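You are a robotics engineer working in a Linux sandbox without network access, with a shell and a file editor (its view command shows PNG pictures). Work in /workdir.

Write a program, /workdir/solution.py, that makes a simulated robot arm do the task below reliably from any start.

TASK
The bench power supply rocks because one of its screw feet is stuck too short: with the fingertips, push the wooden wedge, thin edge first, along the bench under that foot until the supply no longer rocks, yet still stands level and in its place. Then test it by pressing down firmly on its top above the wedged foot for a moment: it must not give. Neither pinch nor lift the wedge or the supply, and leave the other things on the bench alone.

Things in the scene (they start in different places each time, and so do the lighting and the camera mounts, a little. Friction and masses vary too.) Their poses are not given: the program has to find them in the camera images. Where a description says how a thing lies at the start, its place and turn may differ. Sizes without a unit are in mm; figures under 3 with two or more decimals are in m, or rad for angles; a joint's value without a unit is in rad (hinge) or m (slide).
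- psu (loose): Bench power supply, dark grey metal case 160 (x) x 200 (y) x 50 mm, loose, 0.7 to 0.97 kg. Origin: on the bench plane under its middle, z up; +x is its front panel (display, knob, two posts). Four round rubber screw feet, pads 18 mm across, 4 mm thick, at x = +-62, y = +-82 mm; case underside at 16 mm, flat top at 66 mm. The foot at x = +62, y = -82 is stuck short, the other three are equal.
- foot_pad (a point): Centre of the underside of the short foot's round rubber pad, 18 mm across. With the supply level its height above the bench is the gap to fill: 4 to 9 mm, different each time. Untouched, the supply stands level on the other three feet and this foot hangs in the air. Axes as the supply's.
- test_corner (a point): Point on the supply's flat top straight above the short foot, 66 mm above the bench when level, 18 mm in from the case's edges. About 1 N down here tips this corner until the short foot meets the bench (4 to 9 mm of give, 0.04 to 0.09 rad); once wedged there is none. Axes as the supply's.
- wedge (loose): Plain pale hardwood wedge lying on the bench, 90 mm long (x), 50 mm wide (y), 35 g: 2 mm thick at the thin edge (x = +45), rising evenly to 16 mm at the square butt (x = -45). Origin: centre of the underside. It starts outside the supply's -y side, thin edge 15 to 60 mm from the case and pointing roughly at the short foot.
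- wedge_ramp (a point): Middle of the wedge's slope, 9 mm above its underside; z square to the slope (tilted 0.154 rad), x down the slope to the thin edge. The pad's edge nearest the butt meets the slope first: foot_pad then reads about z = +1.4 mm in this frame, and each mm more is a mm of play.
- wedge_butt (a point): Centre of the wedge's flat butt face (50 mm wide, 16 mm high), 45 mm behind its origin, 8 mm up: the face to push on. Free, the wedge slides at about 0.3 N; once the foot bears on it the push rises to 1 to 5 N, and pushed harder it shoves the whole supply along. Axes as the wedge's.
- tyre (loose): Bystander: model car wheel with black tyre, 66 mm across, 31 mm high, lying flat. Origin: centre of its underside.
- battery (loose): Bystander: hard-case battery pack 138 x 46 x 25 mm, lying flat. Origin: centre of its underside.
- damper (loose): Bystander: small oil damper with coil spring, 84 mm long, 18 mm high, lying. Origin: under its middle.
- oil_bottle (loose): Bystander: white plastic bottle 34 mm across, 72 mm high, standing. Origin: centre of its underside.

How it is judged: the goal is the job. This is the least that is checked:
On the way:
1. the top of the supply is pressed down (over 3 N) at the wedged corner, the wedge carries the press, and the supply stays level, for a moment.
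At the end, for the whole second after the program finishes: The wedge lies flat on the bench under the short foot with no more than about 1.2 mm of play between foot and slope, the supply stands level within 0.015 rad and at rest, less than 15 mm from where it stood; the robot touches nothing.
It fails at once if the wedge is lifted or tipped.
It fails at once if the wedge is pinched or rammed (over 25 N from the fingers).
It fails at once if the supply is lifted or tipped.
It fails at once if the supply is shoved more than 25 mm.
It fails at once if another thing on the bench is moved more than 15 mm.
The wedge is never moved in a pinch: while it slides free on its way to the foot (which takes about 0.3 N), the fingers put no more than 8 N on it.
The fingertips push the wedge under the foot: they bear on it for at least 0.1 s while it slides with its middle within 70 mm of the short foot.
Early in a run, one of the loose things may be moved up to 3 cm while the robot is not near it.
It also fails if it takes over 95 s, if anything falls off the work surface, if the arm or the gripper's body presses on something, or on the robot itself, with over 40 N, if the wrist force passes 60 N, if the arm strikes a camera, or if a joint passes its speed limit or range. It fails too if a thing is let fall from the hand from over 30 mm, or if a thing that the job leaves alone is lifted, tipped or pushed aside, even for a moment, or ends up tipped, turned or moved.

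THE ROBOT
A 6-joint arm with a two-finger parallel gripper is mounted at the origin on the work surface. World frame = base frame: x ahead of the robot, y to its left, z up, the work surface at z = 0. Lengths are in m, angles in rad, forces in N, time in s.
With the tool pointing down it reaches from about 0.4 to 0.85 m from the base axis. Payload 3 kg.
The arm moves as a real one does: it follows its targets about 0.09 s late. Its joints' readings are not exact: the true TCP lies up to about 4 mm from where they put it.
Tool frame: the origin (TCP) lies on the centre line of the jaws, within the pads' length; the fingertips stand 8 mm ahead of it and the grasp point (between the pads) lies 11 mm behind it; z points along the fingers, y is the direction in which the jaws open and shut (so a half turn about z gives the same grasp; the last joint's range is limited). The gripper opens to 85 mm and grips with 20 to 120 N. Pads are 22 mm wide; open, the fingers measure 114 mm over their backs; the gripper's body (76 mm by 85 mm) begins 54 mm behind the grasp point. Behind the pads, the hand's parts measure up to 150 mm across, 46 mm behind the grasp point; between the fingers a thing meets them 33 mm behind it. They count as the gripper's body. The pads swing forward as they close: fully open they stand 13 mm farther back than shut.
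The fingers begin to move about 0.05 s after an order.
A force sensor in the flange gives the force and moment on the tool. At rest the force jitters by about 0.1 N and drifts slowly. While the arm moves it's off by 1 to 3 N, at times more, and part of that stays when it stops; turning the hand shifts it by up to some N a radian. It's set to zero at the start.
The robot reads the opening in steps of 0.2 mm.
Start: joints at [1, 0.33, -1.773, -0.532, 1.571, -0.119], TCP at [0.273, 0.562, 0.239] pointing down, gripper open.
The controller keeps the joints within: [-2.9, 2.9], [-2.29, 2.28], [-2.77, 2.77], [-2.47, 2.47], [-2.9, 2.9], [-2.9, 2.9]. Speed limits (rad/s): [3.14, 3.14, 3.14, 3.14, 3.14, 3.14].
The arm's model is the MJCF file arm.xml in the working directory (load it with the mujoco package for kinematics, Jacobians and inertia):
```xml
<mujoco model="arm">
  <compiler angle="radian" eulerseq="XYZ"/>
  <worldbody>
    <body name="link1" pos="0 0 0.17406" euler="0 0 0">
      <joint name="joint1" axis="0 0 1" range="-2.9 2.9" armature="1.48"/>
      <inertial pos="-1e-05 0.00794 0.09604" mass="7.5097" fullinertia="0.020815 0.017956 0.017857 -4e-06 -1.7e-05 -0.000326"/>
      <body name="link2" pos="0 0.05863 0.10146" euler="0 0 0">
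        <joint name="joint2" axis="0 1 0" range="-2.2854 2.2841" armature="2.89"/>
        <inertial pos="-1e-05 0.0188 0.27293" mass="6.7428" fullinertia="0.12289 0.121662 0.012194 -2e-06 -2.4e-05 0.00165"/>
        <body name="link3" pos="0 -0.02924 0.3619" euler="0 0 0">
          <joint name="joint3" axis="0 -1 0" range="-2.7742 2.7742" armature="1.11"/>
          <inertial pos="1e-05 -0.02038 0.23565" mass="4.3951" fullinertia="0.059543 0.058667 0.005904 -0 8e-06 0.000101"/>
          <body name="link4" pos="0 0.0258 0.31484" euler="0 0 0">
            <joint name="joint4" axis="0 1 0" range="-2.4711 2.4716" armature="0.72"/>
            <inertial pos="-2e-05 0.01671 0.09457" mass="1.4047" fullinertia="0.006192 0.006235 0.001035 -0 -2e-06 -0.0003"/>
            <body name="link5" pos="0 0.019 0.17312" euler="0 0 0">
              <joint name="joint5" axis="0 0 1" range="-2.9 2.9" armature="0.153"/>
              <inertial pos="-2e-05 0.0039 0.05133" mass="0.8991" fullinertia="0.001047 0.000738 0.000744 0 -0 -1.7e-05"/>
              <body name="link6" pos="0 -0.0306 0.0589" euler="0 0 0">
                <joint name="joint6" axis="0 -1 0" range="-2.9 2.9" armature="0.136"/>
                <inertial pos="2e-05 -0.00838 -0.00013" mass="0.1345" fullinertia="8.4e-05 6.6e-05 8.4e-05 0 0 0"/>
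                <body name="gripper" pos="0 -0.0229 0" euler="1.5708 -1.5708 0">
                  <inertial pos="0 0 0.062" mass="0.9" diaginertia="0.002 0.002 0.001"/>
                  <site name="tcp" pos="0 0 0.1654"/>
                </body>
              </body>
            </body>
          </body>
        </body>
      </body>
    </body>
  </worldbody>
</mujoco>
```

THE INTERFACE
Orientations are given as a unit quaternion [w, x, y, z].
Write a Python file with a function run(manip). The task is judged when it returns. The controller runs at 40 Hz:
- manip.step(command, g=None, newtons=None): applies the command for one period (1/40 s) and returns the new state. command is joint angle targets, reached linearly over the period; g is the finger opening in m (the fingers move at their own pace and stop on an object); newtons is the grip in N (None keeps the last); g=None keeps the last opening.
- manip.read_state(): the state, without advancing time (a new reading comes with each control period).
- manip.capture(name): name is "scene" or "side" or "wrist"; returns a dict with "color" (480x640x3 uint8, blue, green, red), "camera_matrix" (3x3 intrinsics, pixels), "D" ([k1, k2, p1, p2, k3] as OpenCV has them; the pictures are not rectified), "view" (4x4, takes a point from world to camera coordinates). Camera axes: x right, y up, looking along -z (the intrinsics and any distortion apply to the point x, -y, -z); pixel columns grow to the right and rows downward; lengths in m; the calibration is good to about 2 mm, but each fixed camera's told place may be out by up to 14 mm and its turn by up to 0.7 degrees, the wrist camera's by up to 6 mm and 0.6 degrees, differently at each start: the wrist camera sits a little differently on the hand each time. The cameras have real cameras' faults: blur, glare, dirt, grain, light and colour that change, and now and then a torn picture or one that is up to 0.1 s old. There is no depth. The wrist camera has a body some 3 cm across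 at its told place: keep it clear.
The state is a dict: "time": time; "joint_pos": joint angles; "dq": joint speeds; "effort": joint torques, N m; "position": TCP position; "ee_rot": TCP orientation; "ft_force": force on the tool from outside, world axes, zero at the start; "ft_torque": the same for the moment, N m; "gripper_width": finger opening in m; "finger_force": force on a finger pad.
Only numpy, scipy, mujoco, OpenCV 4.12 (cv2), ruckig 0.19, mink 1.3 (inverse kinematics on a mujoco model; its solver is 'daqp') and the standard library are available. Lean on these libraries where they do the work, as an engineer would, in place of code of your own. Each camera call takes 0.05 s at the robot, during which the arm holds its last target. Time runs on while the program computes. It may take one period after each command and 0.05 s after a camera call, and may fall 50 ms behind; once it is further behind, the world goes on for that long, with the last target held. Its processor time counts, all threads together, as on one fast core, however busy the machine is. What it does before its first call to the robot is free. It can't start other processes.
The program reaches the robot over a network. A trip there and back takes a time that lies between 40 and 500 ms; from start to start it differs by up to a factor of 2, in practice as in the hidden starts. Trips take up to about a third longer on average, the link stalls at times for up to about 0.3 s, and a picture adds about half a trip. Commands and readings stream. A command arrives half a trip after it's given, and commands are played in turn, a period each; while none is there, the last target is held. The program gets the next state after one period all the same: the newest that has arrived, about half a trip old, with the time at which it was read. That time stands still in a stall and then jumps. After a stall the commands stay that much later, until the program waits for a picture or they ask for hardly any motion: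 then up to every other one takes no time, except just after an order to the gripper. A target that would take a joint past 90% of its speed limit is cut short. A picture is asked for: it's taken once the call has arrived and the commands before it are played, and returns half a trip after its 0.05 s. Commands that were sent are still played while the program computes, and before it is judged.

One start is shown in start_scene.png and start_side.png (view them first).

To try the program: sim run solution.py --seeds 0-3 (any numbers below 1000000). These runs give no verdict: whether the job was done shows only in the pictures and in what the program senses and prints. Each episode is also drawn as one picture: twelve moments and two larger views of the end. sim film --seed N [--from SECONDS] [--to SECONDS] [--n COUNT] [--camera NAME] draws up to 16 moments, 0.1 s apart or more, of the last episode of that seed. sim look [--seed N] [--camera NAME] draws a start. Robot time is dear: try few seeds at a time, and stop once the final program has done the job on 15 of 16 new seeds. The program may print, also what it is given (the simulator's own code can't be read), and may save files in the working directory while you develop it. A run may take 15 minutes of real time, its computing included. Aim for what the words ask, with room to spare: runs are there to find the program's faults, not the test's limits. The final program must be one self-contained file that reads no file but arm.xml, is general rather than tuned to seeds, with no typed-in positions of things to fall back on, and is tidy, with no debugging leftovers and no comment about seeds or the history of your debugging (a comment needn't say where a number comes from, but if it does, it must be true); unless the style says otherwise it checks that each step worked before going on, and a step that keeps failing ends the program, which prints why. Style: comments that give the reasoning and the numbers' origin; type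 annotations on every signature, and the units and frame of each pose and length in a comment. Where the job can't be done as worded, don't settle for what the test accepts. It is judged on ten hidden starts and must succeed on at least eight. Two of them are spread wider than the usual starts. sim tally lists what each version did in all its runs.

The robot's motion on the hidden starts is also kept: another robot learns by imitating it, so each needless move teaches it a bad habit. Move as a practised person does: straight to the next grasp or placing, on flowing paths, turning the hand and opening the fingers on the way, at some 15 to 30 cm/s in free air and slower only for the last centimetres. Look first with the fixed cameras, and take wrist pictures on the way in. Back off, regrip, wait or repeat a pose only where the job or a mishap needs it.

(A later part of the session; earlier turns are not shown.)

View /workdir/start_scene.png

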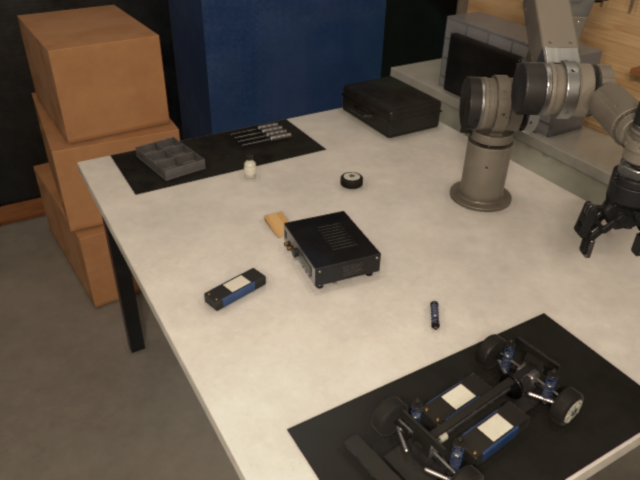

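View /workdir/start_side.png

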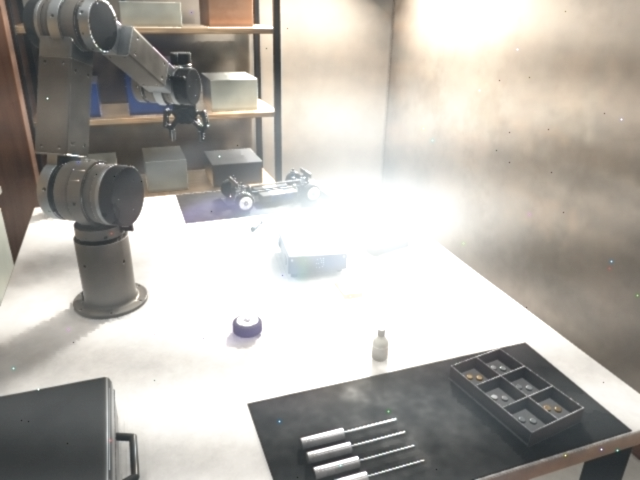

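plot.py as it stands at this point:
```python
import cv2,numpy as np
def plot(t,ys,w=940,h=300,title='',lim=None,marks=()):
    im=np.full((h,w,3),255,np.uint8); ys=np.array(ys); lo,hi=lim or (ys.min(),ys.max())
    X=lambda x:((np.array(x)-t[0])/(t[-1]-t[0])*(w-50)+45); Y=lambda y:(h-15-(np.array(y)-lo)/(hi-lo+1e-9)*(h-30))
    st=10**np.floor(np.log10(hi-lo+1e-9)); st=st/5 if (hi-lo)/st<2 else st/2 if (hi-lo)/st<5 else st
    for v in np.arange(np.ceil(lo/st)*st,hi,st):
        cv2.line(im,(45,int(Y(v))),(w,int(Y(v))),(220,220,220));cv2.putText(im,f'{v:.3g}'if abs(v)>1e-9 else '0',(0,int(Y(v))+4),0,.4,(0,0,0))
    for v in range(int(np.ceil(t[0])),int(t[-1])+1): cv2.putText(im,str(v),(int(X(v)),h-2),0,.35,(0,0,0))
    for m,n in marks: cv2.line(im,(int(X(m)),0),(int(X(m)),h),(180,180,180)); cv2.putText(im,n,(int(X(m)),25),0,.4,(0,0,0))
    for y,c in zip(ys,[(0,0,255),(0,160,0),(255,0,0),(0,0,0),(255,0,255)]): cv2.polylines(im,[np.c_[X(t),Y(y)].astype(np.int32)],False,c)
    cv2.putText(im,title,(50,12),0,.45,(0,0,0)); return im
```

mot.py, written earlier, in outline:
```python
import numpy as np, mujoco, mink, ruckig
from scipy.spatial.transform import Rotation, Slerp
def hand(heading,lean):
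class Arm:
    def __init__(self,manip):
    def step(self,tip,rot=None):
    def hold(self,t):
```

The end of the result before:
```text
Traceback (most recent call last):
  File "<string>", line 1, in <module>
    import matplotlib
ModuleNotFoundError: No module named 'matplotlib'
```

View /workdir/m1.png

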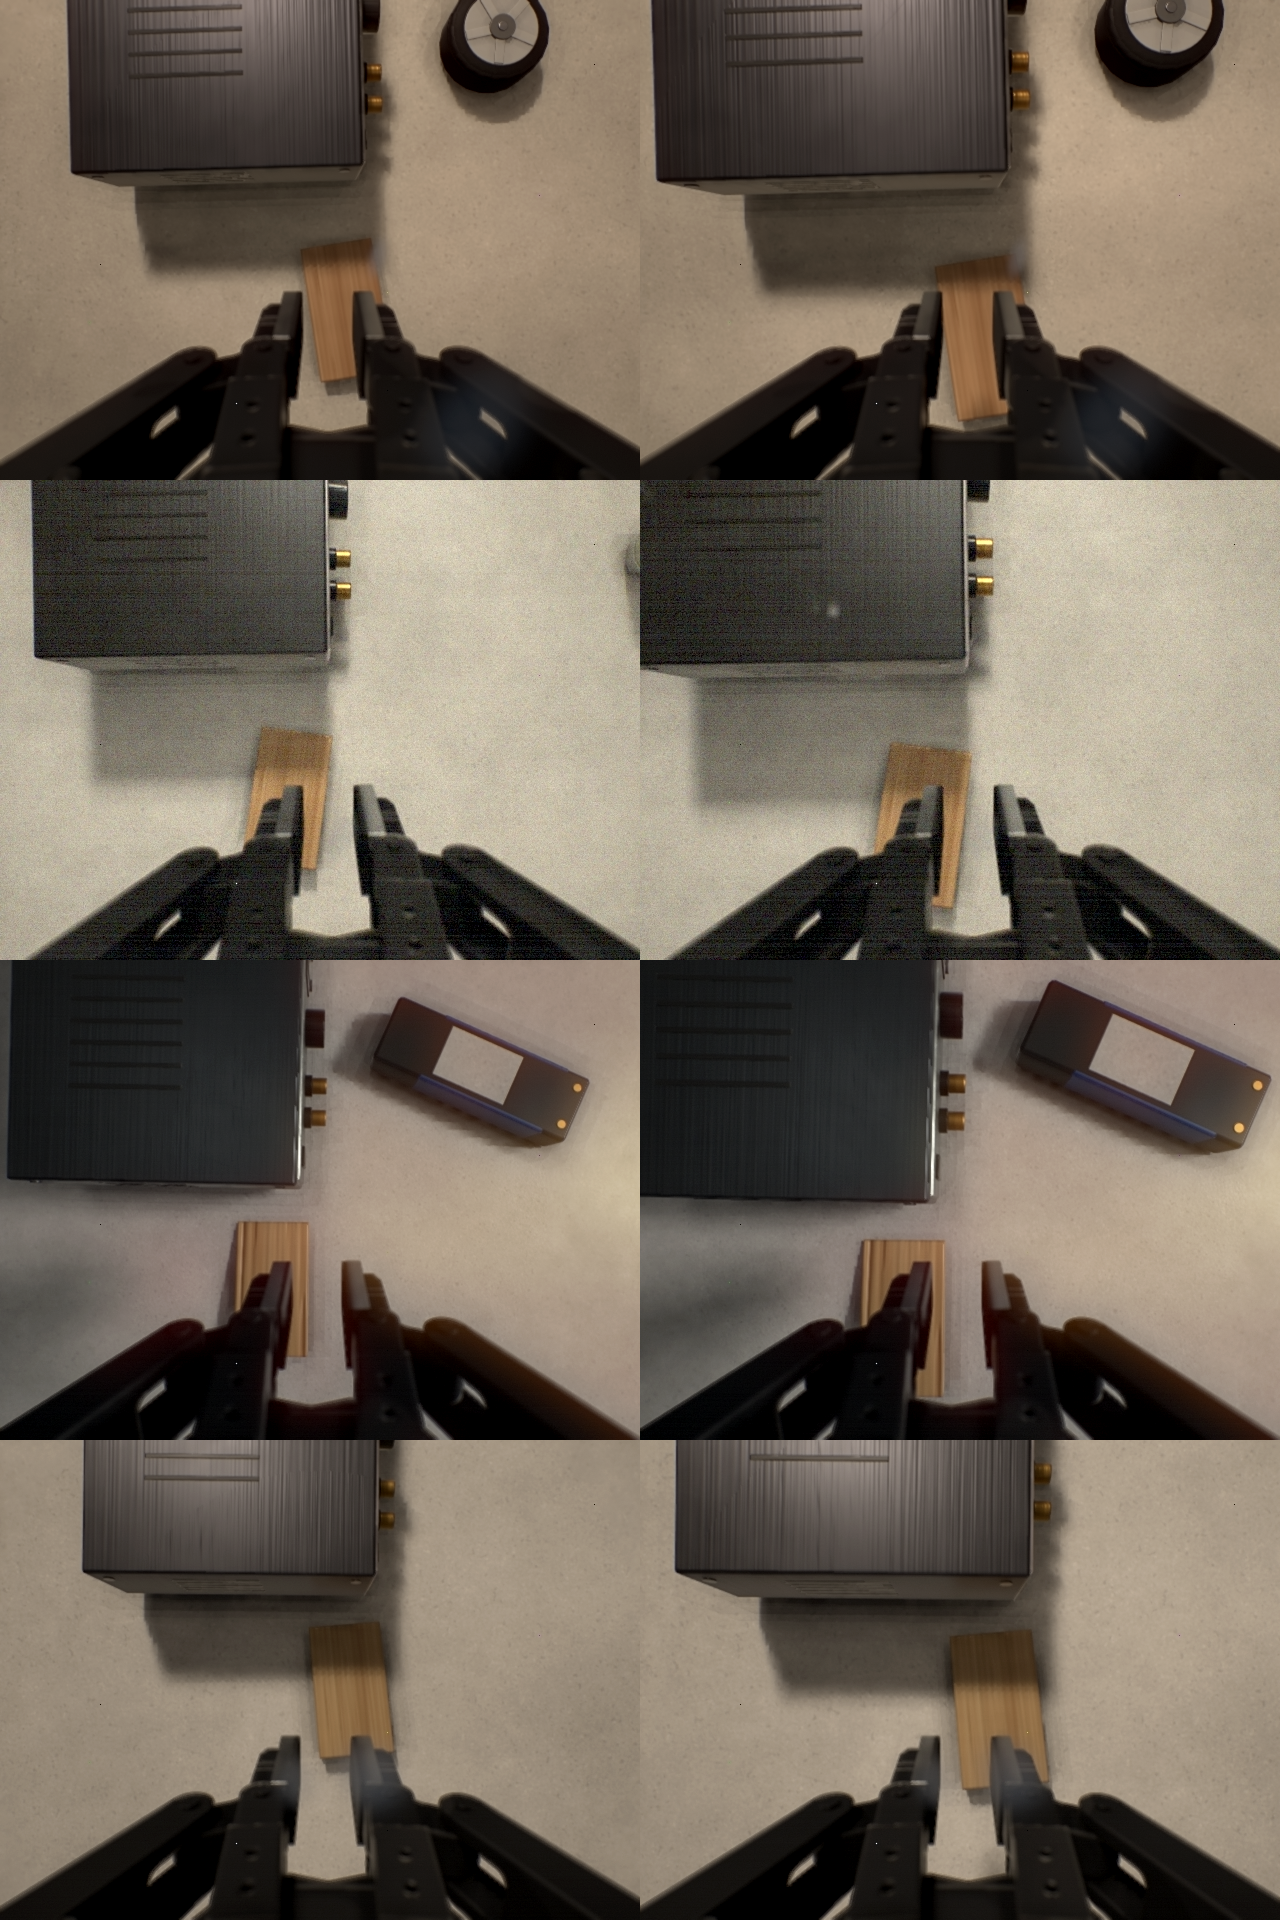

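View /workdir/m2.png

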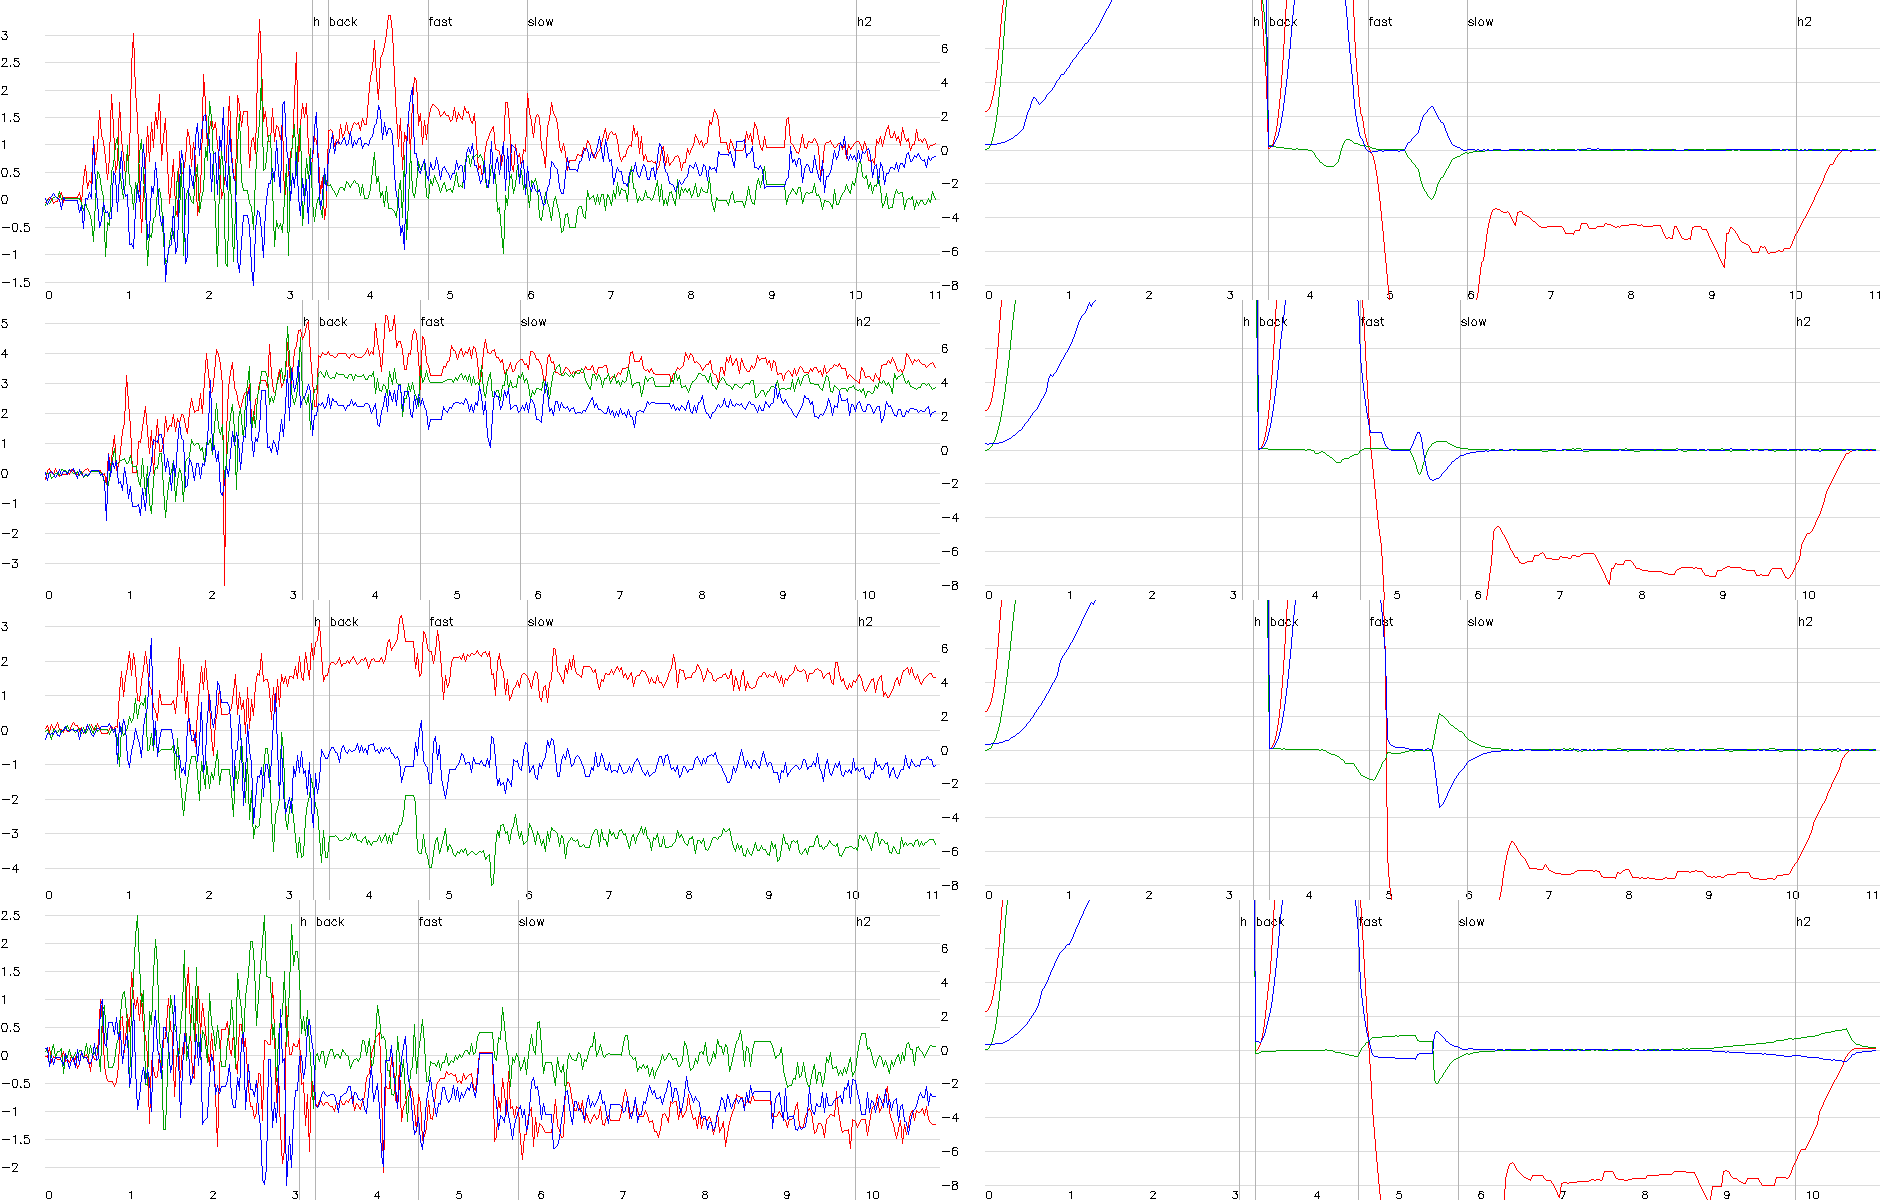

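```bash
cd /workdir; cat > t2.py <<'E'
import pickle,glob
from plot import *
from mot import *
np.set_printoptions(precision=4,suppress=True,linewidth=200)
O=[pickle.load(open(f,'rb')) for f in sorted(glob.glob('data/p1_*'))]
rows=[]
for o in O:
    L=o['log'];t=np.arange(len(L))*.025;d=o['d'];B=np.array([d,np.cross([0,0,1],d),[0,0,1]])
    F=np.array([l[2]['ft_force'] for l in L])@B.T;T=np.array([l[2]['ft_torque'] for l in L])@B.T/.166
    i=(t>7)&(t<10); print(o['pose'],F[i].std(0),T[i].std(0),np.corrcoef(F[i,0],T[i,1])[0,1],np.array([l[2]['effort'] for l in L])[i].std(0))
    mk=[(t[i],L[i][0]) for i in range(1,len(L)) if L[i][0]!=L[i-1][0]]
    rows.append(np.hstack([plot(t,T.T,marks=mk),plot(t,np.array([l[2]['dq'] for l in L]).T,lim=(-.05,.05),marks=mk)]))
    print(np.linalg.inv(o['w1']['view'])[:3,3],np.linalg.inv(o['w2']['view'])[:3,3],o['s1']['position'],o['s1']['gripper_width'])
cv2.imwrite('m2.png',np.vstack(rows))
for l in L[-120::10]: print(l[2]['time'],l[2]['joint_pos'],l[2]['effort'],l[2]['ee_rot'])
E
python t2.py
```

View /workdir/m2.png

```text
[ 0.577   0.092  -0.2443] [0.2198 0.1553 0.2441] [0.0339 0.034  0.0467] 0.11940599092545362 [0.096  0.0321 0.0511 0.0351 0.2311 0.027 ]
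[ 0.6011 -0.0607  0.278 ] [ 0.6045 -0.0515  0.2422] [ 0.5952 -0.09    0.1279] 0.020086
[0.44   0.095  0.0698] [0.2298 0.1904 0.2126] [0.0279 0.0325 0.0246] 0.2623701613442929 [0.0775 0.2677 0.1303 0.0321 0.1402 0.0286]
[ 0.5102 -0.0422  0.2774] [ 0.5105 -0.033   0.2422] [ 0.5137 -0.0725  0.1277] 0.020086
[0.53   0.073  0.2094] [0.1845 0.2209 0.2016] [0.0265 0.0273 0.0267] -0.12413689108669093 [0.0631 0.401  0.112  0.0286 0.1409 0.0306]
[ 0.6188 -0.0532  0.2781] [ 0.6177 -0.0439  0.2423] [ 0.6263 -0.0826  0.1278] 0.020086
[ 0.44    0.095  -0.4189] [0.2126 0.2441 0.2283] [0.0311 0.0339 0.0316] 0.1721846953476353 [0.0525 0.1624 4.6727 0.0311 0.1017 0.0283]
[ 0.4383 -0.0603  0.2798] [ 0.4422 -0.0511  0.2423] [ 0.4268 -0.0878  0.1283] 0.020086
9.2833 [-0.5614  0.3232 -2.5867 -1.2968  1.8578 -1.7195] [ 15.6777   2.8766  -5.0115 -13.2984   1.8174   1.3395] [-0.0787  0.8299  0.5389  0.1212]
9.5583 [-0.5549  0.3256 -2.5868 -1.3011  1.858  -1.7127] [ 15.6202   2.8435  -5.0233 -13.3225   1.8189   1.3844] [-0.0787  0.8299  0.5389  0.1212]
9.8167 [-0.5488  0.3278 -2.5868 -1.3051  1.8583 -1.7063] [ 15.6794   2.8348  -4.8761 -13.3363   1.8772   1.3354] [-0.0787  0.8299  0.5389  0.1212]
10.075 [-0.5427  0.3301 -2.5868 -1.3091  1.8585 -1.6999] [ 15.668    2.7223  -4.2892 -13.2971   1.8483   1.329 ] [-0.0788  0.8299  0.5389  0.1211]
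10.2417 [-0.5388  0.3316 -2.5868 -1.3116  1.8587 -1.6958] [ 15.655    2.7638  -3.5553 -13.3377   1.8058   1.3457] [-0.0788  0.8299  0.5389  0.1211]
10.5417 [-0.5316  0.3342 -2.5868 -1.3162  1.8589 -1.6884] [ 15.6321   2.7238  -1.5566 -13.316    1.7964   1.368 ] [-0.0789  0.8299  0.5389  0.1211]
10.825 [-0.5257  0.3365 -2.5867 -1.32    1.859  -1.6823] [ 15.6349   2.5806   1.3833 -13.2945   1.9381   1.3466] [-0.0789  0.8299  0.5389  0.121 ]
11.0333 [-0.5208  0.3384 -2.5867 -1.3231  1.859  -1.6771] [ 15.6459   2.5795   4.4734 -13.3539   2.0296   1.329 ] [-0.079   0.8299  0.5389  0.1209]
11.325 [-0.5139  0.341  -2.5868 -1.3274  1.8601 -1.6699] [ 15.5945   2.5245  10.0796 -13.3283   1.7152   1.3655] [-0.0794  0.8299  0.5388  0.1212]
11.525 [-0.5091  0.3429 -2.5868 -1.3304  1.8601 -1.665 ] [ 15.6516   2.4908  15.0603 -13.3039   1.6106   1.3462] [-0.0795  0.8299  0.5388  0.1211]
11.825 [-0.502   0.3457 -2.5868 -1.3347  1.8601 -1.6575] [ 15.6555   2.4107  24.3839 -13.3962   1.439    1.3236] [-0.0797  0.8299  0.5388  0.1208]
12.0833 [-0.4976  0.3474 -2.5849 -1.3374  1.8602 -1.653 ] [ 15.391    2.1987  24.9773 -13.1922   1.373    1.3174] [-0.0791  0.8299  0.5389  0.1212]
```

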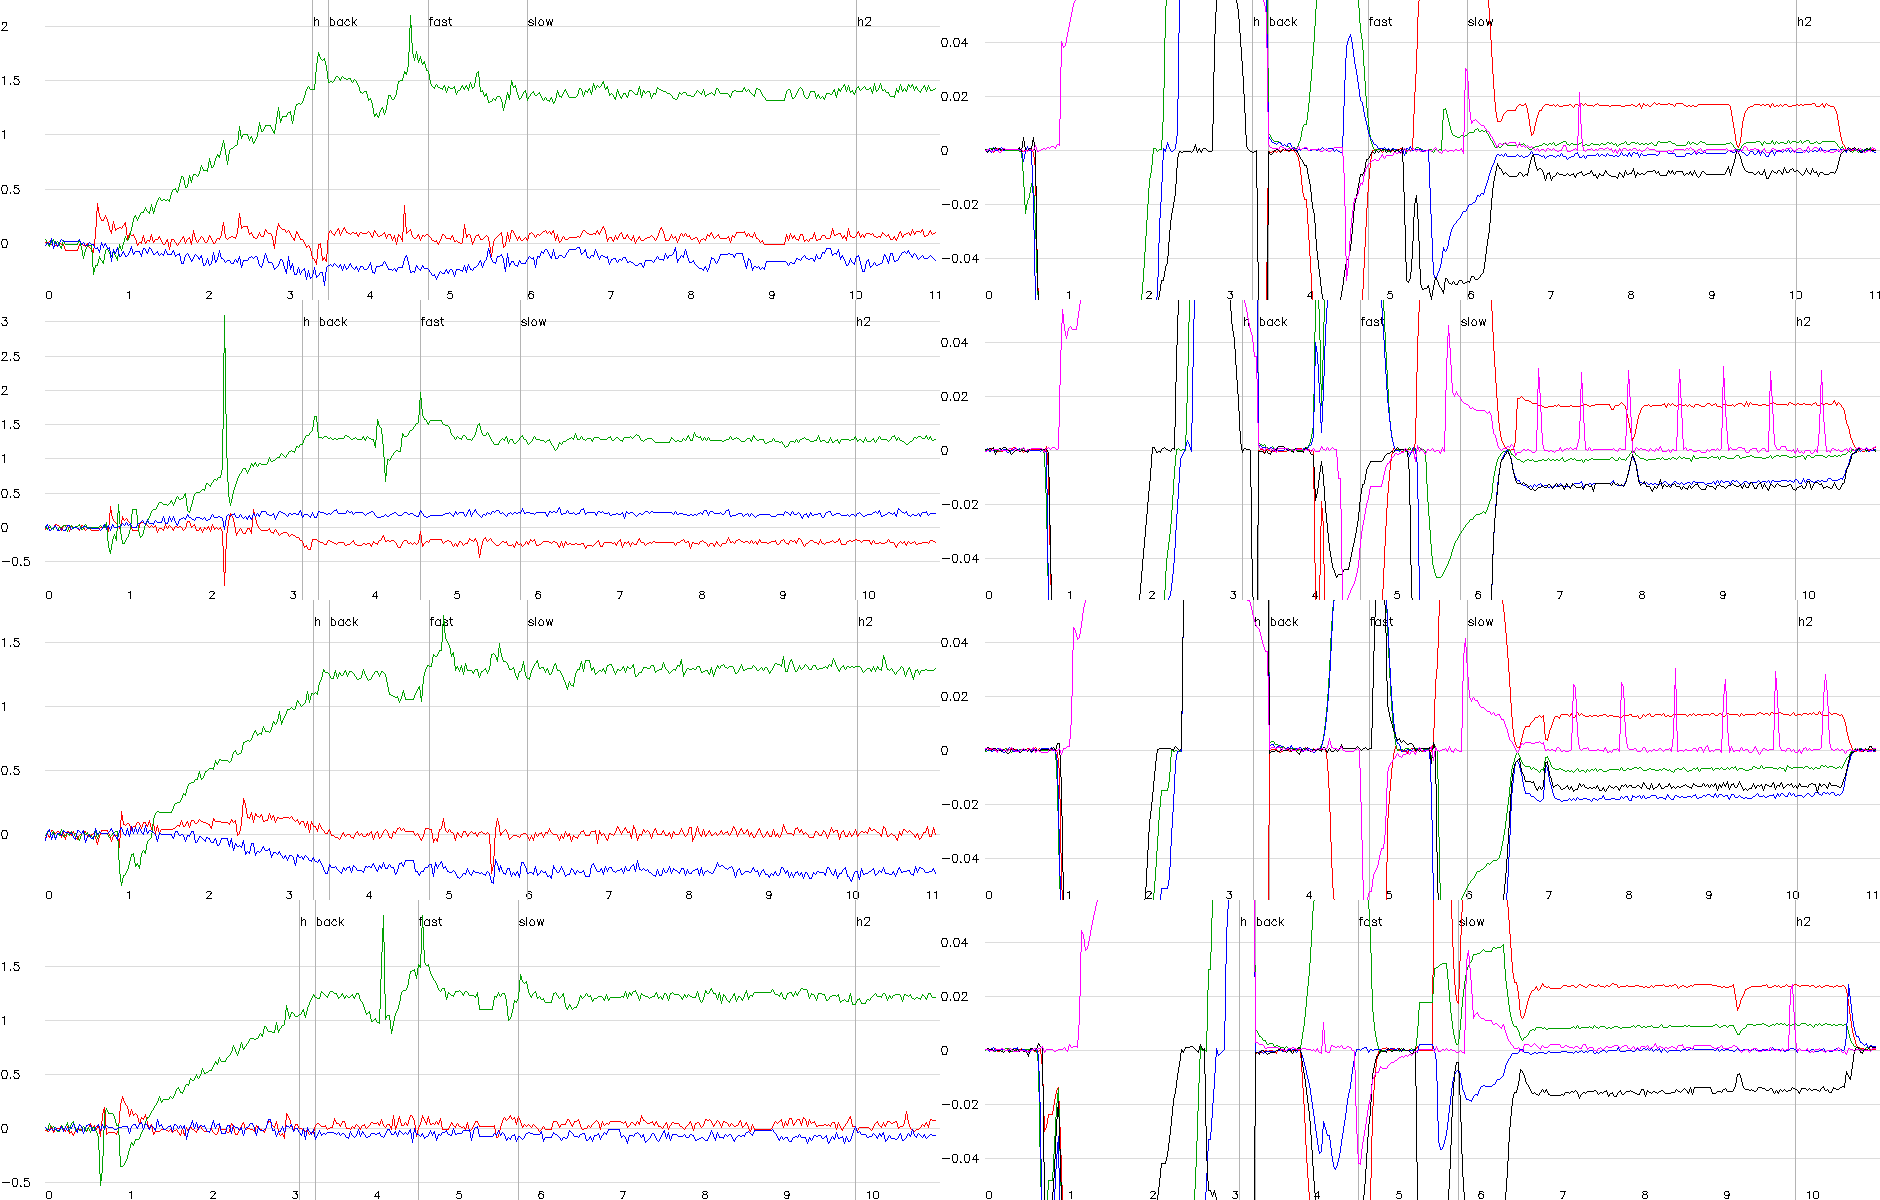

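```bash
cd /workdir; cat > solution.py <<'E'
"""Push a wedge under a power supply's short foot, then test the supply with a press.

The fixed cameras find the supply roughly; one wrist picture on the way in places supply and
wedge precisely. Two slightly parted fingertips push on the wedge's butt and steer it at the
foot until the wrist feels the foot bear. Then the shut fingertips press on that corner.

Units are m, rad, s and N. A "pose" is (x, y, yaw) of a thing on the bench, in the world frame.
A "waypoint" is (x, y, z, heading) of the point between the fingertips, in the world frame;
the heading is the direction of the tool's x axis, the side the wrist camera is on.
"""
from collections.abc import Callable, Sequence
from itertools import product
from typing import Any

import cv2
import mink
import mujoco
import numpy as np
import ruckig
from numpy.typing import ArrayLike
from scipy.interpolate import BPoly
from scipy.spatial.transform import Rotation

# The supply, in its own frame (m), from the task's description.
CASE_HALF_X, CASE_HALF_Y, CASE_TOP = 0.080, 0.100, 0.066
CASE = np.array(list(product((-CASE_HALF_X, CASE_HALF_X), (-CASE_HALF_Y, CASE_HALF_Y),
                             (0.016, CASE_TOP))))
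FOOT = np.array([0.062, -0.082, 0.0])
PAD_RADIUS = 0.009
GAP_RANGE = (0.004, 0.009)
# Where the wedge can lie: 15 to 150 mm out from the case, roughly in line with the foot.
WEDGE_ZONE = np.array(list(product((0.0, 0.124), (-0.115, -0.250), (0.008,))))

# The wedge, in its own frame (m), from the task's description.
WEDGE_HALF, THIN, THICK = 0.045, 0.002, 0.016
WEDGE = np.array([(x, y, z) for x, height in ((-WEDGE_HALF, THICK), (WEDGE_HALF, THIN))
                  for y in (-0.025, 0.025) for z in (0.0, height)])
SLOPE = (THICK - THIN) / (2 * WEDGE_HALF)
BUTT_TO_CENTROID = 0.033  # centroid of its trapezoid profile, where the bench's friction acts

# The hand (m, along the tool's axes), from the task's description and arm.xml.
PERIOD = 0.025
TCP_TO_TIP = 0.008
FLANGE_TO_TIP = 0.1654 + TCP_TO_TIP
PAD_HALF = 0.011
# A slight backward lean makes one known edge of the fingertips touch: the front one on the
# butt, the rear one on the case's top.
LEAN = 0.06
PUSH_OPENING = 0.024  # both tips stay on the 50 mm butt, astride its middle, if 12 mm off
PUSH_HEIGHT = 0.008   # world z: half the butt's height, as the arm may be off either way
STANDOFF = 0.016      # tips to butt on landing: the wrist camera's errors add up to 9 mm
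# Fingertips for the wrist picture, in the supply's frame: the camera is then 0.3 m above the
# case's -y edge, and the wedge shows between the open fingers.
LOOK_FROM = np.array([FOOT[0], -0.165, 0.150])

AIR_SPEED, PUSH_SPEED = 0.28, 0.06  # m/s
ACCELERATION, JERK = 0.7, 5.0       # m/s^2, m/s^3
ATTEMPTS = 3


class StepFailed(Exception):
    """A step did not work; the message says why."""


def place(pose: ArrayLike, points: ArrayLike) -> np.ndarray:
    """World coordinates (m) of points given in the frame of a thing at `pose`."""
    x, y, yaw = pose
    return Rotation.from_euler("z", yaw).apply(np.array(points, float)) + [x, y, 0.0]


def along(heading: float) -> np.ndarray:
    """Horizontal unit vector in the world frame."""
    return np.array([np.cos(heading), np.sin(heading), 0.0])


def wrap(angle: float) -> float:
    """The same angle within -pi to pi."""
    return (angle + np.pi) % (2 * np.pi) - np.pi


# ---------------------------------------------------------------------------------- seeing

class Picture:
    """An undistorted picture as two feature maps. Both are logarithms, so that a step in
    them is the same under any exposure or colour cast."""

    def __init__(self, shot: dict[str, Any]) -> None:
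        matrix = np.array(shot["camera_matrix"], float)
        colour = cv2.undistort(shot["color"], matrix, np.array(shot["D"], float))
        colour = cv2.GaussianBlur(colour.astype(np.float32), (0, 0), 1.0)
        self.projection = matrix @ np.diag([1.0, -1.0, -1.0]) @ shot["view"][:3]
        self.eye = np.linalg.inv(shot["view"])[:3, 3]  # world, m
        # The added grey levels keep the grain of near-black pixels from looking like contrast.
        self.dark = -np.log(colour.mean(axis=2) + 12)
        self.wood = np.log((colour[..., 2] + 25) / (colour[..., 0] + 25))

    def mask(self, points: np.ndarray, grow: int = 0) -> np.ndarray:
        """Pixels covered by the convex hull of world points (m), grown by `grow` pixels."""
        pixels = np.c_[points, np.ones(len(points))] @ self.projection.T
        hull = cv2.convexHull(np.round(pixels[:, :2] / pixels[:, 2:]).astype(np.int32))
        mask = cv2.fillConvexPoly(np.zeros(self.dark.shape, np.uint8), hull, 1)
        return cv2.polylines(mask, [hull], True, 1, 2 * grow + 1) > 0

    def plan(self, feature: np.ndarray, pose: ArrayLike, z: float, cells: ArrayLike,
             cell: float) -> np.ndarray:
        """Top view of `feature` on the plane at world height z (m), centred on and turned
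        with `pose`. It reaches `cells` (x, y) cells of `cell` m each way; columns run along x."""
        nx, ny = cells
        corner, right, down = place(pose, (np.array([[0, 0, 0], [1, 0, 0], [0, 1, 0]])
                                           - [nx, ny, 0]) * cell + [0, 0, z])
        to_world = np.vstack([np.c_[right - corner, down - corner, corner], [0, 0, 1]])
        return cv2.warpPerspective(feature, self.projection @ to_world, (2 * nx + 1, 2 * ny + 1),
                                   flags=cv2.INTER_LINEAR | cv2.WARP_INVERSE_MAP,
                                   borderMode=cv2.BORDER_REPLICATE)


def match_outline(picture: Picture, feature: np.ndarray, body: np.ndarray, guess: ArrayLike,
                  reach: float, turns: np.ndarray, cell: float) -> tuple[float, np.ndarray]:
    """Contrast and pose at which the outline of `body` (corner points in its frame, m) best
    encloses high `feature`: within `reach` m of the pose `guess` and turned from it by one of
    `turns`, on a grid of `cell` m."""
    x, y, yaw = guess
    eye, z = picture.eye, body[:, 2].max()
    outlines = []
    for turn in turns:
        corners = place((x, y, yaw + turn), body)
        on_plane = eye + (corners - eye) * (eye[2] - z) / (eye[2] - corners[:, 2:])
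        outlines.append((on_plane[:, :2] - [x, y]) / cell)
    half = int(np.abs(outlines).max()) + 7  # room for the template's rim
    spare = round(reach / cell)
    plan = picture.plan(feature, (x, y, 0.0), z, (half + spare, half + spare), cell)
    found = []
    for turn, outline in zip(turns, outlines):
        hull = cv2.convexHull(np.round((outline + half) * 16).astype(np.int32))
        inside = cv2.fillConvexPoly(np.zeros((2 * half + 1,) * 2, np.float32), hull, 1.0, shift=4)
        # Positive just inside the outline, negative just outside: blind to smooth glare.
        template = inside - cv2.GaussianBlur(inside, (0, 0), 2.0)
        scores = cv2.matchTemplate(plan, template / template[template > 0].sum(), cv2.TM_CCORR)
        _, score, _, at = cv2.minMaxLoc(scores)
        found.append((score, np.r_[(np.array(at) - spare) * cell + [x, y], yaw + turn]))
    return max(found, key=lambda match: match[0])


def spot_supply(picture: Picture) -> np.ndarray | None:
    """The supply's rough pose from a fixed camera, or None if it is not seen clearly."""
    # Search the bench in front of the arm, over the 0.4 to 0.85 m it reaches.
    _, box = match_outline(picture, picture.dark, CASE, (0.62, 0.0, 0.0), 0.33,
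                           np.radians(np.arange(-90, 90, 6)), 0.005)
    # The outline leaves the quarter turn in doubt; the wedge beside the short foot settles it.
    candidates = []
    for quarter in (0.0, np.pi / 2):
        contrast, pose = match_outline(picture, picture.dark, CASE, box + [0, 0, quarter], 0.03,
                                       np.radians(np.arange(-10, 11, 2)), 0.003)
        bench = ~picture.mask(place(pose, CASE), grow=1)
        for half in (0.0, np.pi):
            turned = np.r_[pose[:2], wrap(pose[2] + half)]
            zone = place(turned, WEDGE_ZONE)
            seen = picture.wood[picture.mask(zone) & bench]
            if seen.size:
                # 40 pixels: about a tenth of the wedge, whose rest may hide behind the case.
                around = picture.wood[picture.mask(zone, grow=8) & bench]
                wood = np.sort(seen)[-40:].mean() - np.percentile(around, 30)
                candidates.append((contrast, wood, turned))
    if not candidates:
        return None
    contrast, wood, pose = max(candidates, key=lambda c: 1.5 * c[0] + c[1])
    return pose if contrast > 0.07 and wood > 0.08 else None


def fit_supply(picture: Picture, guess: np.ndarray) -> tuple[float, np.ndarray]:
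    """Edge strength (0 to 1) and pose of the supply from the three edges of its top that the
    wrist camera sees. An edge counts with either sign, as the sheen on the brushed top can
    make it brighter than the bench."""
    cell, spare, side, cells = 0.001, 70, 80, (160, 150)  # m, then cells
    half_x = round(CASE_HALF_X / cell)
    rows, columns = np.mgrid[-spare:spare + 1, -spare:spare + 1] + np.array(cells)[::-1, None, None]
    frame = np.pad(np.ones(np.subtract(picture.dark.shape, 16), np.float32), 8)
    edge_middle = place(guess, [0.0, -CASE_HALF_Y, 0.0])

    def strength(slope: np.ndarray, seen: np.ndarray, axis: int, length: int) -> np.ndarray:
        """Mean edge strength over the seen part of a line of `length` cells along `axis`."""
        stretch, line = ((15, 1), (length, 1)) if axis == 0 else ((1, 15), (1, length))
        edge = np.tanh(np.abs(cv2.blur(slope, stretch)) / 0.12)
        return cv2.blur(edge * seen, line) / np.maximum(cv2.blur(seen, line), 0.3)

    found = []
    for yaw in guess[2] + np.radians(np.arange(-14, 14.1, 0.7)):
        pose = (*edge_middle[:2], yaw)
        plan = picture.plan(picture.dark, pose, CASE_TOP, cells, cell)
        seen = picture.plan(frame, pose, CASE_TOP, cells, cell)
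        slope_y, slope_x = np.gradient(plan)
        near = strength(slope_y, seen, 0, 2 * half_x)
        sides = strength(slope_x, seen, 1, side)
        # The camera's height error changes the apparent width by up to 4 mm; the edge far
        # from the foot takes up that slack.
        far_side = cv2.dilate(sides, np.ones((1, 9), np.uint8))
        scores = (0.45 * near[rows, columns] + 0.35 * sides[rows + side // 2, columns + half_x]
                  + 0.2 * far_side[rows + side // 2, columns - half_x])
        _, score, _, at = cv2.minMaxLoc(scores)
        dx, dy = (np.array(at) - spare) * cell
        found.append((score, np.r_[place(pose, [dx, dy + CASE_HALF_Y, 0.0])[:2], yaw]))
    return max(found, key=lambda match: match[0])


def fit_wedge(picture: Picture, supply: np.ndarray) -> tuple[float, np.ndarray]:
    """Colour contrast and pose of the wedge in a wrist picture, given the supply's pose."""
    guess = (*place(supply, WEDGE_ZONE.mean(axis=0))[:2], supply[2] + np.pi / 2)
    _, rough = match_outline(picture, picture.wood, WEDGE, guess, 0.075,
                             np.radians(np.arange(-48, 49, 4)), 0.0025)
    return match_outline(picture, picture.wood, WEDGE, rough, 0.007,
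                         np.radians(np.arange(-5, 5.1, 0.5)), 0.0008)


# ---------------------------------------------------------------------------------- moving

class Path:
    """Densely sampled waypoints, addressed by the distance travelled (m)."""

    def __init__(self, waypoints: ArrayLike) -> None:
        self.waypoints = np.array(waypoints)
        steps = np.linalg.norm(np.diff(self.waypoints[:, :3], axis=0), axis=1)
        self.distances = np.r_[0.0, np.cumsum(steps)]
        self.length = self.distances[-1]

    def at(self, distance: float) -> np.ndarray:
        """The waypoint `distance` m along."""
        return np.array([np.interp(distance, self.distances, axis) for axis in self.waypoints.T])

    def progress(self, point: np.ndarray) -> float:
        """How far along (m) the path comes nearest to a world point."""
        return self.distances[np.linalg.norm(self.waypoints[:, :3] - point, axis=1).argmin()]


class Arm:
    """Streams fingertip waypoints to the robot and reads its senses."""

    def __init__(self, manip: Any) -> None:
        self.manip = manip
        self.joints = mink.Configuration(mujoco.MjModel.from_xml_path("arm.xml"))
        self.task = mink.FrameTask("tcp", "site", position_cost=1.0, orientation_cost=0.3)
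        self.limits = [mink.ConfigurationLimit(self.joints.model)]
        self.state = manip.read_state()
        self.joints.update(np.array(self.state["joint_pos"]))
        x_axis = self.rotation().apply([1.0, 0.0, 0.0])
        self.target = np.r_[self.tip(), np.arctan2(x_axis[1], x_axis[0])]  # last waypoint sent
        self.lean = 0.0
        self.speed = 0.0                    # of the target, m/s
        self.opening: float | None = None   # finger order (m) to go with the next step

    def rotation(self) -> Rotation:
        """The tool's measured orientation in the world frame."""
        return Rotation.from_quat(self.state["ee_rot"], scalar_first=True)

    def tip(self) -> np.ndarray:
        """The measured point between the shut fingertips (world, m)."""
        return self.state["position"] + self.rotation().apply([0.0, 0.0, TCP_TO_TIP])

    def push_force(self) -> float:
        """Force against the fingertips' front (N), plus the sensor's offset. It comes from the
        wrist's moment, measured to be about seven times quieter than the force in a slow move."""
        return -self.rotation().inv().apply(self.state["ft_torque"])[1] / FLANGE_TO_TIP

    def press_force(self) -> float:
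        """Upward force on the fingertips (N), plus the sensor's offset."""
        return self.state["ft_force"][2]

    def step(self, waypoint: np.ndarray) -> None:
        """Command a waypoint for one period."""
        self.lean = min(self.lean + 0.05 * PERIOD, LEAN)  # eased in during the first move
        rotation = Rotation.from_euler("ZYX", [waypoint[3], -self.lean, np.pi])
        tcp = waypoint[:3] - rotation.apply([0.0, 0.0, TCP_TO_TIP])
        self.task.set_target(mink.SE3(np.r_[rotation.as_quat(scalar_first=True), tcp]))
        for _ in range(2):
            rates = mink.solve_ik(self.joints, [self.task], PERIOD, "daqp", 1e-8, limits=self.limits)
            self.joints.integrate_inplace(rates, PERIOD)
        self.state = self.manip.step(self.joints.q, g=self.opening, newtons=20.0)
        self.target, self.opening = waypoint, None

    def hold(self, seconds: float) -> None:
        """Keep the last waypoint."""
        self.speed = 0.0
        for _ in range(round(seconds / PERIOD)):
            self.step(self.target)

    def glide(self, controls: Sequence[ArrayLike], heading: float, end_speed: float = 0.0) -> None:
        """Fly the Bezier curve from the last waypoint through the control points (world, m),
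        turning to `heading` on the way and arriving at `end_speed` (m/s)."""
        share = np.linspace(0.0, 1.0, 300)
        points = BPoly(np.array([self.target[:3], *controls])[:, None], [0.0, 1.0])(share)
        headings = self.target[3] + wrap(heading - self.target[3]) * share ** 2 * (3 - 2 * share)
        path = Path(np.c_[points, headings])
        request, timing = ruckig.InputParameter(1), ruckig.Trajectory(1)
        request.current_velocity = [self.speed]
        request.target_position, request.target_velocity = [path.length], [end_speed]
        request.max_velocity = [AIR_SPEED]
        request.max_acceleration, request.max_jerk = [ACCELERATION], [JERK]
        ruckig.Ruckig(1).calculate(request, timing)
        for time in np.linspace(0.0, timing.duration, int(timing.duration / PERIOD) + 2)[1:]:
            self.step(path.at(timing.at_time(time)[0][0]))
        self.speed = end_speed

    def feel(self, path: Path, free: float, lead: float, top_speed: float,
             touched: Callable[[float], bool]) -> bool:
        """Follow `path` until `touched(distance reached)` holds; False if the path ends first.

        Readings come up to 0.8 s after their command. So beyond the first `free` m the target
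        never runs more than `lead` m ahead of the last place known to be clear: that bounds
        the overrun, whatever the link's delay or stalls, and sets the speed by itself.
        """
        sent = 0.0
        for _ in range(round(25.0 / PERIOD)):
            reached = path.progress(self.tip())
            if touched(reached):
                self.speed = 0.0
                return True
            if reached > path.length - 0.0005:
                break
            room = min(max(reached, free) + lead, path.length) - sent
            # Closing the room over 0.3 s gives an even speed instead of stop and go.
            self.speed = np.clip(room / 0.3, 0.0, min(top_speed, self.speed + ACCELERATION * PERIOD))
            sent += self.speed * PERIOD
            self.step(path.at(sent))
        self.speed = 0.0
        return False


# ---------------------------------------------------------------------------------- the job

def survey(manip: Any) -> np.ndarray:
    """The supply's rough pose. The side camera, often badly exposed, is the second choice."""
    for camera in ("scene", "side") * ATTEMPTS:
        supply = spot_supply(Picture(manip.capture(camera)))
        if supply is not None:
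            return supply
    raise StepFailed("the fixed cameras show no supply with a wedge beside it")


def look(arm: Arm, supply: np.ndarray) -> tuple[np.ndarray, np.ndarray]:
    """Go above the short foot's corner and return the precise poses of supply and wedge."""
    start, goal = arm.target[:3], place(supply, LOOK_FROM)
    middle = (start + goal) / 2
    # Bow the path away from the base, where the elbow would fold to its limit.
    middle[:2] *= (np.hypot(*start[:2]) + np.hypot(*goal[:2])) / 2 / np.hypot(*middle[:2])
    middle[2] = max(start[2], goal[2])
    arm.glide([middle, goal], supply[2] + np.pi / 2)
    arm.hold(0.2)  # the arm's lag plus a picture's greatest age
    for _ in range(ATTEMPTS):
        picture = Picture(arm.manip.capture("wrist"))
        edges, fitted = fit_supply(picture, supply)
        contrast, wedge = fit_wedge(picture, fitted)
        print(f"look: edges {edges:.2f} contrast {contrast:.2f}", supply, fitted, wedge)
        if edges > 0.3 and contrast > 0.06:
            return fitted, wedge
    raise StepFailed("the wrist camera does not see both the supply's corner and the wedge")


def plan_push(wedge: np.ndarray, foot: np.ndarray) -> tuple[Path, float]:
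    """The fingertips' path that takes the wedge from its pose to under `foot` (world, m), and
    the distance along it (m) at which the foot could bear at the earliest."""
    step = 0.0002
    # Distance from the wedge's centroid to the foot's centre when the smallest and the
    # largest gap are just filled.
    first, last = (2 * WEDGE_HALF - BUTT_TO_CENTROID + PAD_RADIUS - (gap - THIN) / SLOPE
                   for gap in GAP_RANGE)
    behind = BUTT_TO_CENTROID + PAD_HALF  # from the centroid to the fingertips' middle
    heading = wedge[2]
    centroid = place(wedge, [BUTT_TO_CENTROID - WEDGE_HALF - STANDOFF, 0.0, PUSH_HEIGHT])
    waypoints, earliest = [], 0
    # The path runs 10 mm past the largest gap, for the wrist camera's errors.
    while (ahead := (foot - centroid) @ along(heading)) > last - 0.010:
        waypoints.append([*(centroid - behind * along(heading)), heading])
        if ahead > first:
            earliest = len(waypoints)
        if len(waypoints) * step > STANDOFF:
            # Steer like a cart, so the wedge never has to skid sideways. On a radius of
            # 0.1 m or more the push stays between the fingertips and the wedge follows them.
            aside = (foot - centroid) @ along(heading + np.pi / 2)
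            heading += step * np.clip(np.arctan2(aside, ahead) / 0.015, -10.0, 10.0)
        centroid = centroid + step * along(heading)
    path = Path(waypoints)
    return path, path.distances[min(earliest, len(waypoints) - 1)]


def push(arm: Arm, supply: np.ndarray, wedge: np.ndarray) -> bool:
    """Land behind the wedge and push it until the foot bears on it; False if it never does."""
    path, earliest = plan_push(wedge, place(supply, FOOT))
    landing, back = path.at(0.0), -along(wedge[2])
    arm.opening = PUSH_OPENING
    arm.glide([landing[:3] + 0.010 * back + [0, 0, 0.07], landing[:3] + 0.012 * back + [0, 0, 0.004],
               landing[:3]], landing[3], end_speed=0.04)
    free = earliest - 0.004
    forces: list[float] = []

    def foot_bears(reached: float) -> bool:
        if reached > 0.004:
            forces.append(arm.push_force())
        if reached < free - 0.004 or len(forces) < 12:
            return False
        return min(forces[-3:]) - np.median(forces) > 0.5

    print("push free", free, "length", path.length)
    ok = arm.feel(path, free, 0.004, PUSH_SPEED, foot_bears)
    print("push", ok, path.progress(arm.tip()), path.progress(arm.target[:3]))
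    return ok


def press(arm: Arm, supply: np.ndarray) -> bool:
    """Leave the wedge, press on the corner above it and lift off; False if the corner gave."""
    heading, start = arm.target[3], arm.target[:3]
    back = -along(heading)
    top = place(supply, FOOT + [0, 0, CASE_TOP]) - PAD_HALF * back
    above = top + [0, 0, 0.016]
    arm.glide([start + 0.006 * back], heading, end_speed=0.05)
    arm.opening = 0.0
    arm.glide([start + 0.03 * back, start + 0.005 * back + [0, 0, 0.13], above + [0, 0, 0.04], above],
              heading, end_speed=0.04)
    path = Path(np.linspace([*above, heading], [*(top - [0, 0, 0.014]), heading], 600))
    forces: list[float] = []

    def firm(reached: float) -> bool:
        if reached > 0.003 and np.linalg.norm((arm.tip() - top)[:2]) < 0.004:
            forces.append(arm.press_force())
        return len(forces) > 10 and min(forces[-2:]) - np.median(forces) > 2.0

    ok = arm.feel(path, 0.011, 0.001, 0.04, firm)
    print("press", ok, arm.tip()[2], arm.target[2])
    arm.hold(1.5)
    arm.glide([arm.target[:3] + [0, 0, 0.04]], heading)
    return ok


def run(manip: Any) -> None:
    """Do the job, or print why it could not be done."""
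    cv2.setNumThreads(1)
    arm = Arm(manip)
    try:
        supply = survey(manip)
        supply, wedge = look(arm, supply)
        if push(arm, supply, wedge):
            press(arm, supply)
        arm.hold(0.2)
    except StepFailed as failure:
        print(f"Stopped: {failure}.")
E
cat > tail.py <<'E'

_run=run
def run(manip):
    import pickle,time,sys,traceback
    np.set_printoptions(precision=4,suppress=True)
    rec={'steps':[],'shots':[]}
    class M:
        def read_state(s): return manip.read_state()
        def capture(s,n):
            c=manip.capture(n); rec['shots'].append((n,c,len(rec['steps']))); return c
        def step(s,q,g=None,newtons=None):
            st=manip.step(q,g=g,newtons=newtons)
            f=sys._getframe(1); wp=f.f_locals['waypoint']; names=[]
            while f.f_code.co_name!='run': names.append(f.f_code.co_name); f=f.f_back
            rec['steps'].append(('.'.join(names[:0:-1]),np.array(wp),st,np.array(q))); return st
    try: _run(M())
    except Exception: traceback.print_exc(file=sys.stdout)
    if END_SHOT: rec['shots'].append(('end',manip.capture('scene'),0))
    name=f"data/{TAG}_{int(time.time()*1000)%10**8}.pkl"; print(name)
    pickle.dump(rec,open(name,'wb'))
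E
cat > dev.sh <<'E'
#!/bin/bash
# usage: dev.sh tag seeds [source]
(cat ${3:-solution.py}; echo "TAG='$1';END_SHOT=True"; cat tail.py) > dev.py
sim run dev.py --seeds $2 | tee data/$1.log
E
chmod +x dev.sh
cat > t3.py <<'E'
import pickle,glob,time,cv2,numpy as np
from solution import *
cv2.setNumThreads(1)
def draw(im,p,pts,c):
    px=np.c_[pts,np.ones(len(pts))]@p.projection.T
    cv2.polylines(im,[cv2.convexHull(np.round(px[:,:2]/px[:,2:]).astype(np.int32))],True,c)
if __name__=='__main__':
  ims=[]
  for f in sorted(glob.glob('data/p1_*')):
    o=pickle.load(open(f,'rb')); t=time.process_time()
    g=spot_supply(Picture(o['scene'])); t1=time.process_time()
    sh=o['w1'];p=Picture(sh); e,s=fit_supply(p,g);t2=time.process_time(); c,w=fit_wedge(p,s)
    print(g,s,e,w,c,t1-t,t2-t1,time.process_time()-t2)
    im=cv2.undistort(sh['color'],sh['camera_matrix'],np.array(sh['D']))
    draw(im,p,place(s,CASE[1::2]),(0,255,0));draw(im,p,place(w,WEDGE),(255,0,0));ims.append(im)
    P,e=plan_push(w,place(s,FOOT));print(P.length,e,P.waypoints[[0,-1],3])
  cv2.imwrite('m1.png',np.vstack([np.hstack(ims[:2]),np.hstack(ims[2:])]))
E
python t3.py
```

View /workdir/m1.png

```text
[ 0.577      0.092     -0.2443461] [ 0.57320993  0.09082841 -0.21991149] 0.9736788272857666 [ 0.60470563 -0.10750128  1.49923783] 0.12654760479927063 0.06643892800000017 0.20853811700000002 0.029559192999999873
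0.1222352925627021 0.08043525238957885 [1.49923783 1.46296359]
[0.44       0.095      0.06981317] [0.42017344 0.08936395 0.08203047] 0.9803985953330994 [ 0.48861874 -0.09414218  1.51320046] 0.14799246191978455 0.09540336700000007 0.3552192780000001 0.039340310999999684
0.12389784518446521 0.08189775047136365 [1.51320046 1.5735614 ]
[0.53       0.073      0.20943951] [0.50467872 0.03675343 0.1850049 ] 0.7936132550239563 [ 0.59339184 -0.11712728  1.76452787] 0.13394205272197723 0.08501542800000017 0.33649521999999976 0.03707512599999996
0.10266061441794003 0.06065995995369554 [1.76452787 1.71584936]
[ 0.44        0.095      -0.41887902] [ 0.45855547  0.10848776 -0.43109633] 0.9546487331390381 [ 0.45442223 -0.07072274  1.2531464 ] 0.16014820337295532 0.08210485399999978 0.30431998400000015 0.04697988200000003
0.10000031994795705 0.05800031534911709 [1.2531464  1.24960157]
```

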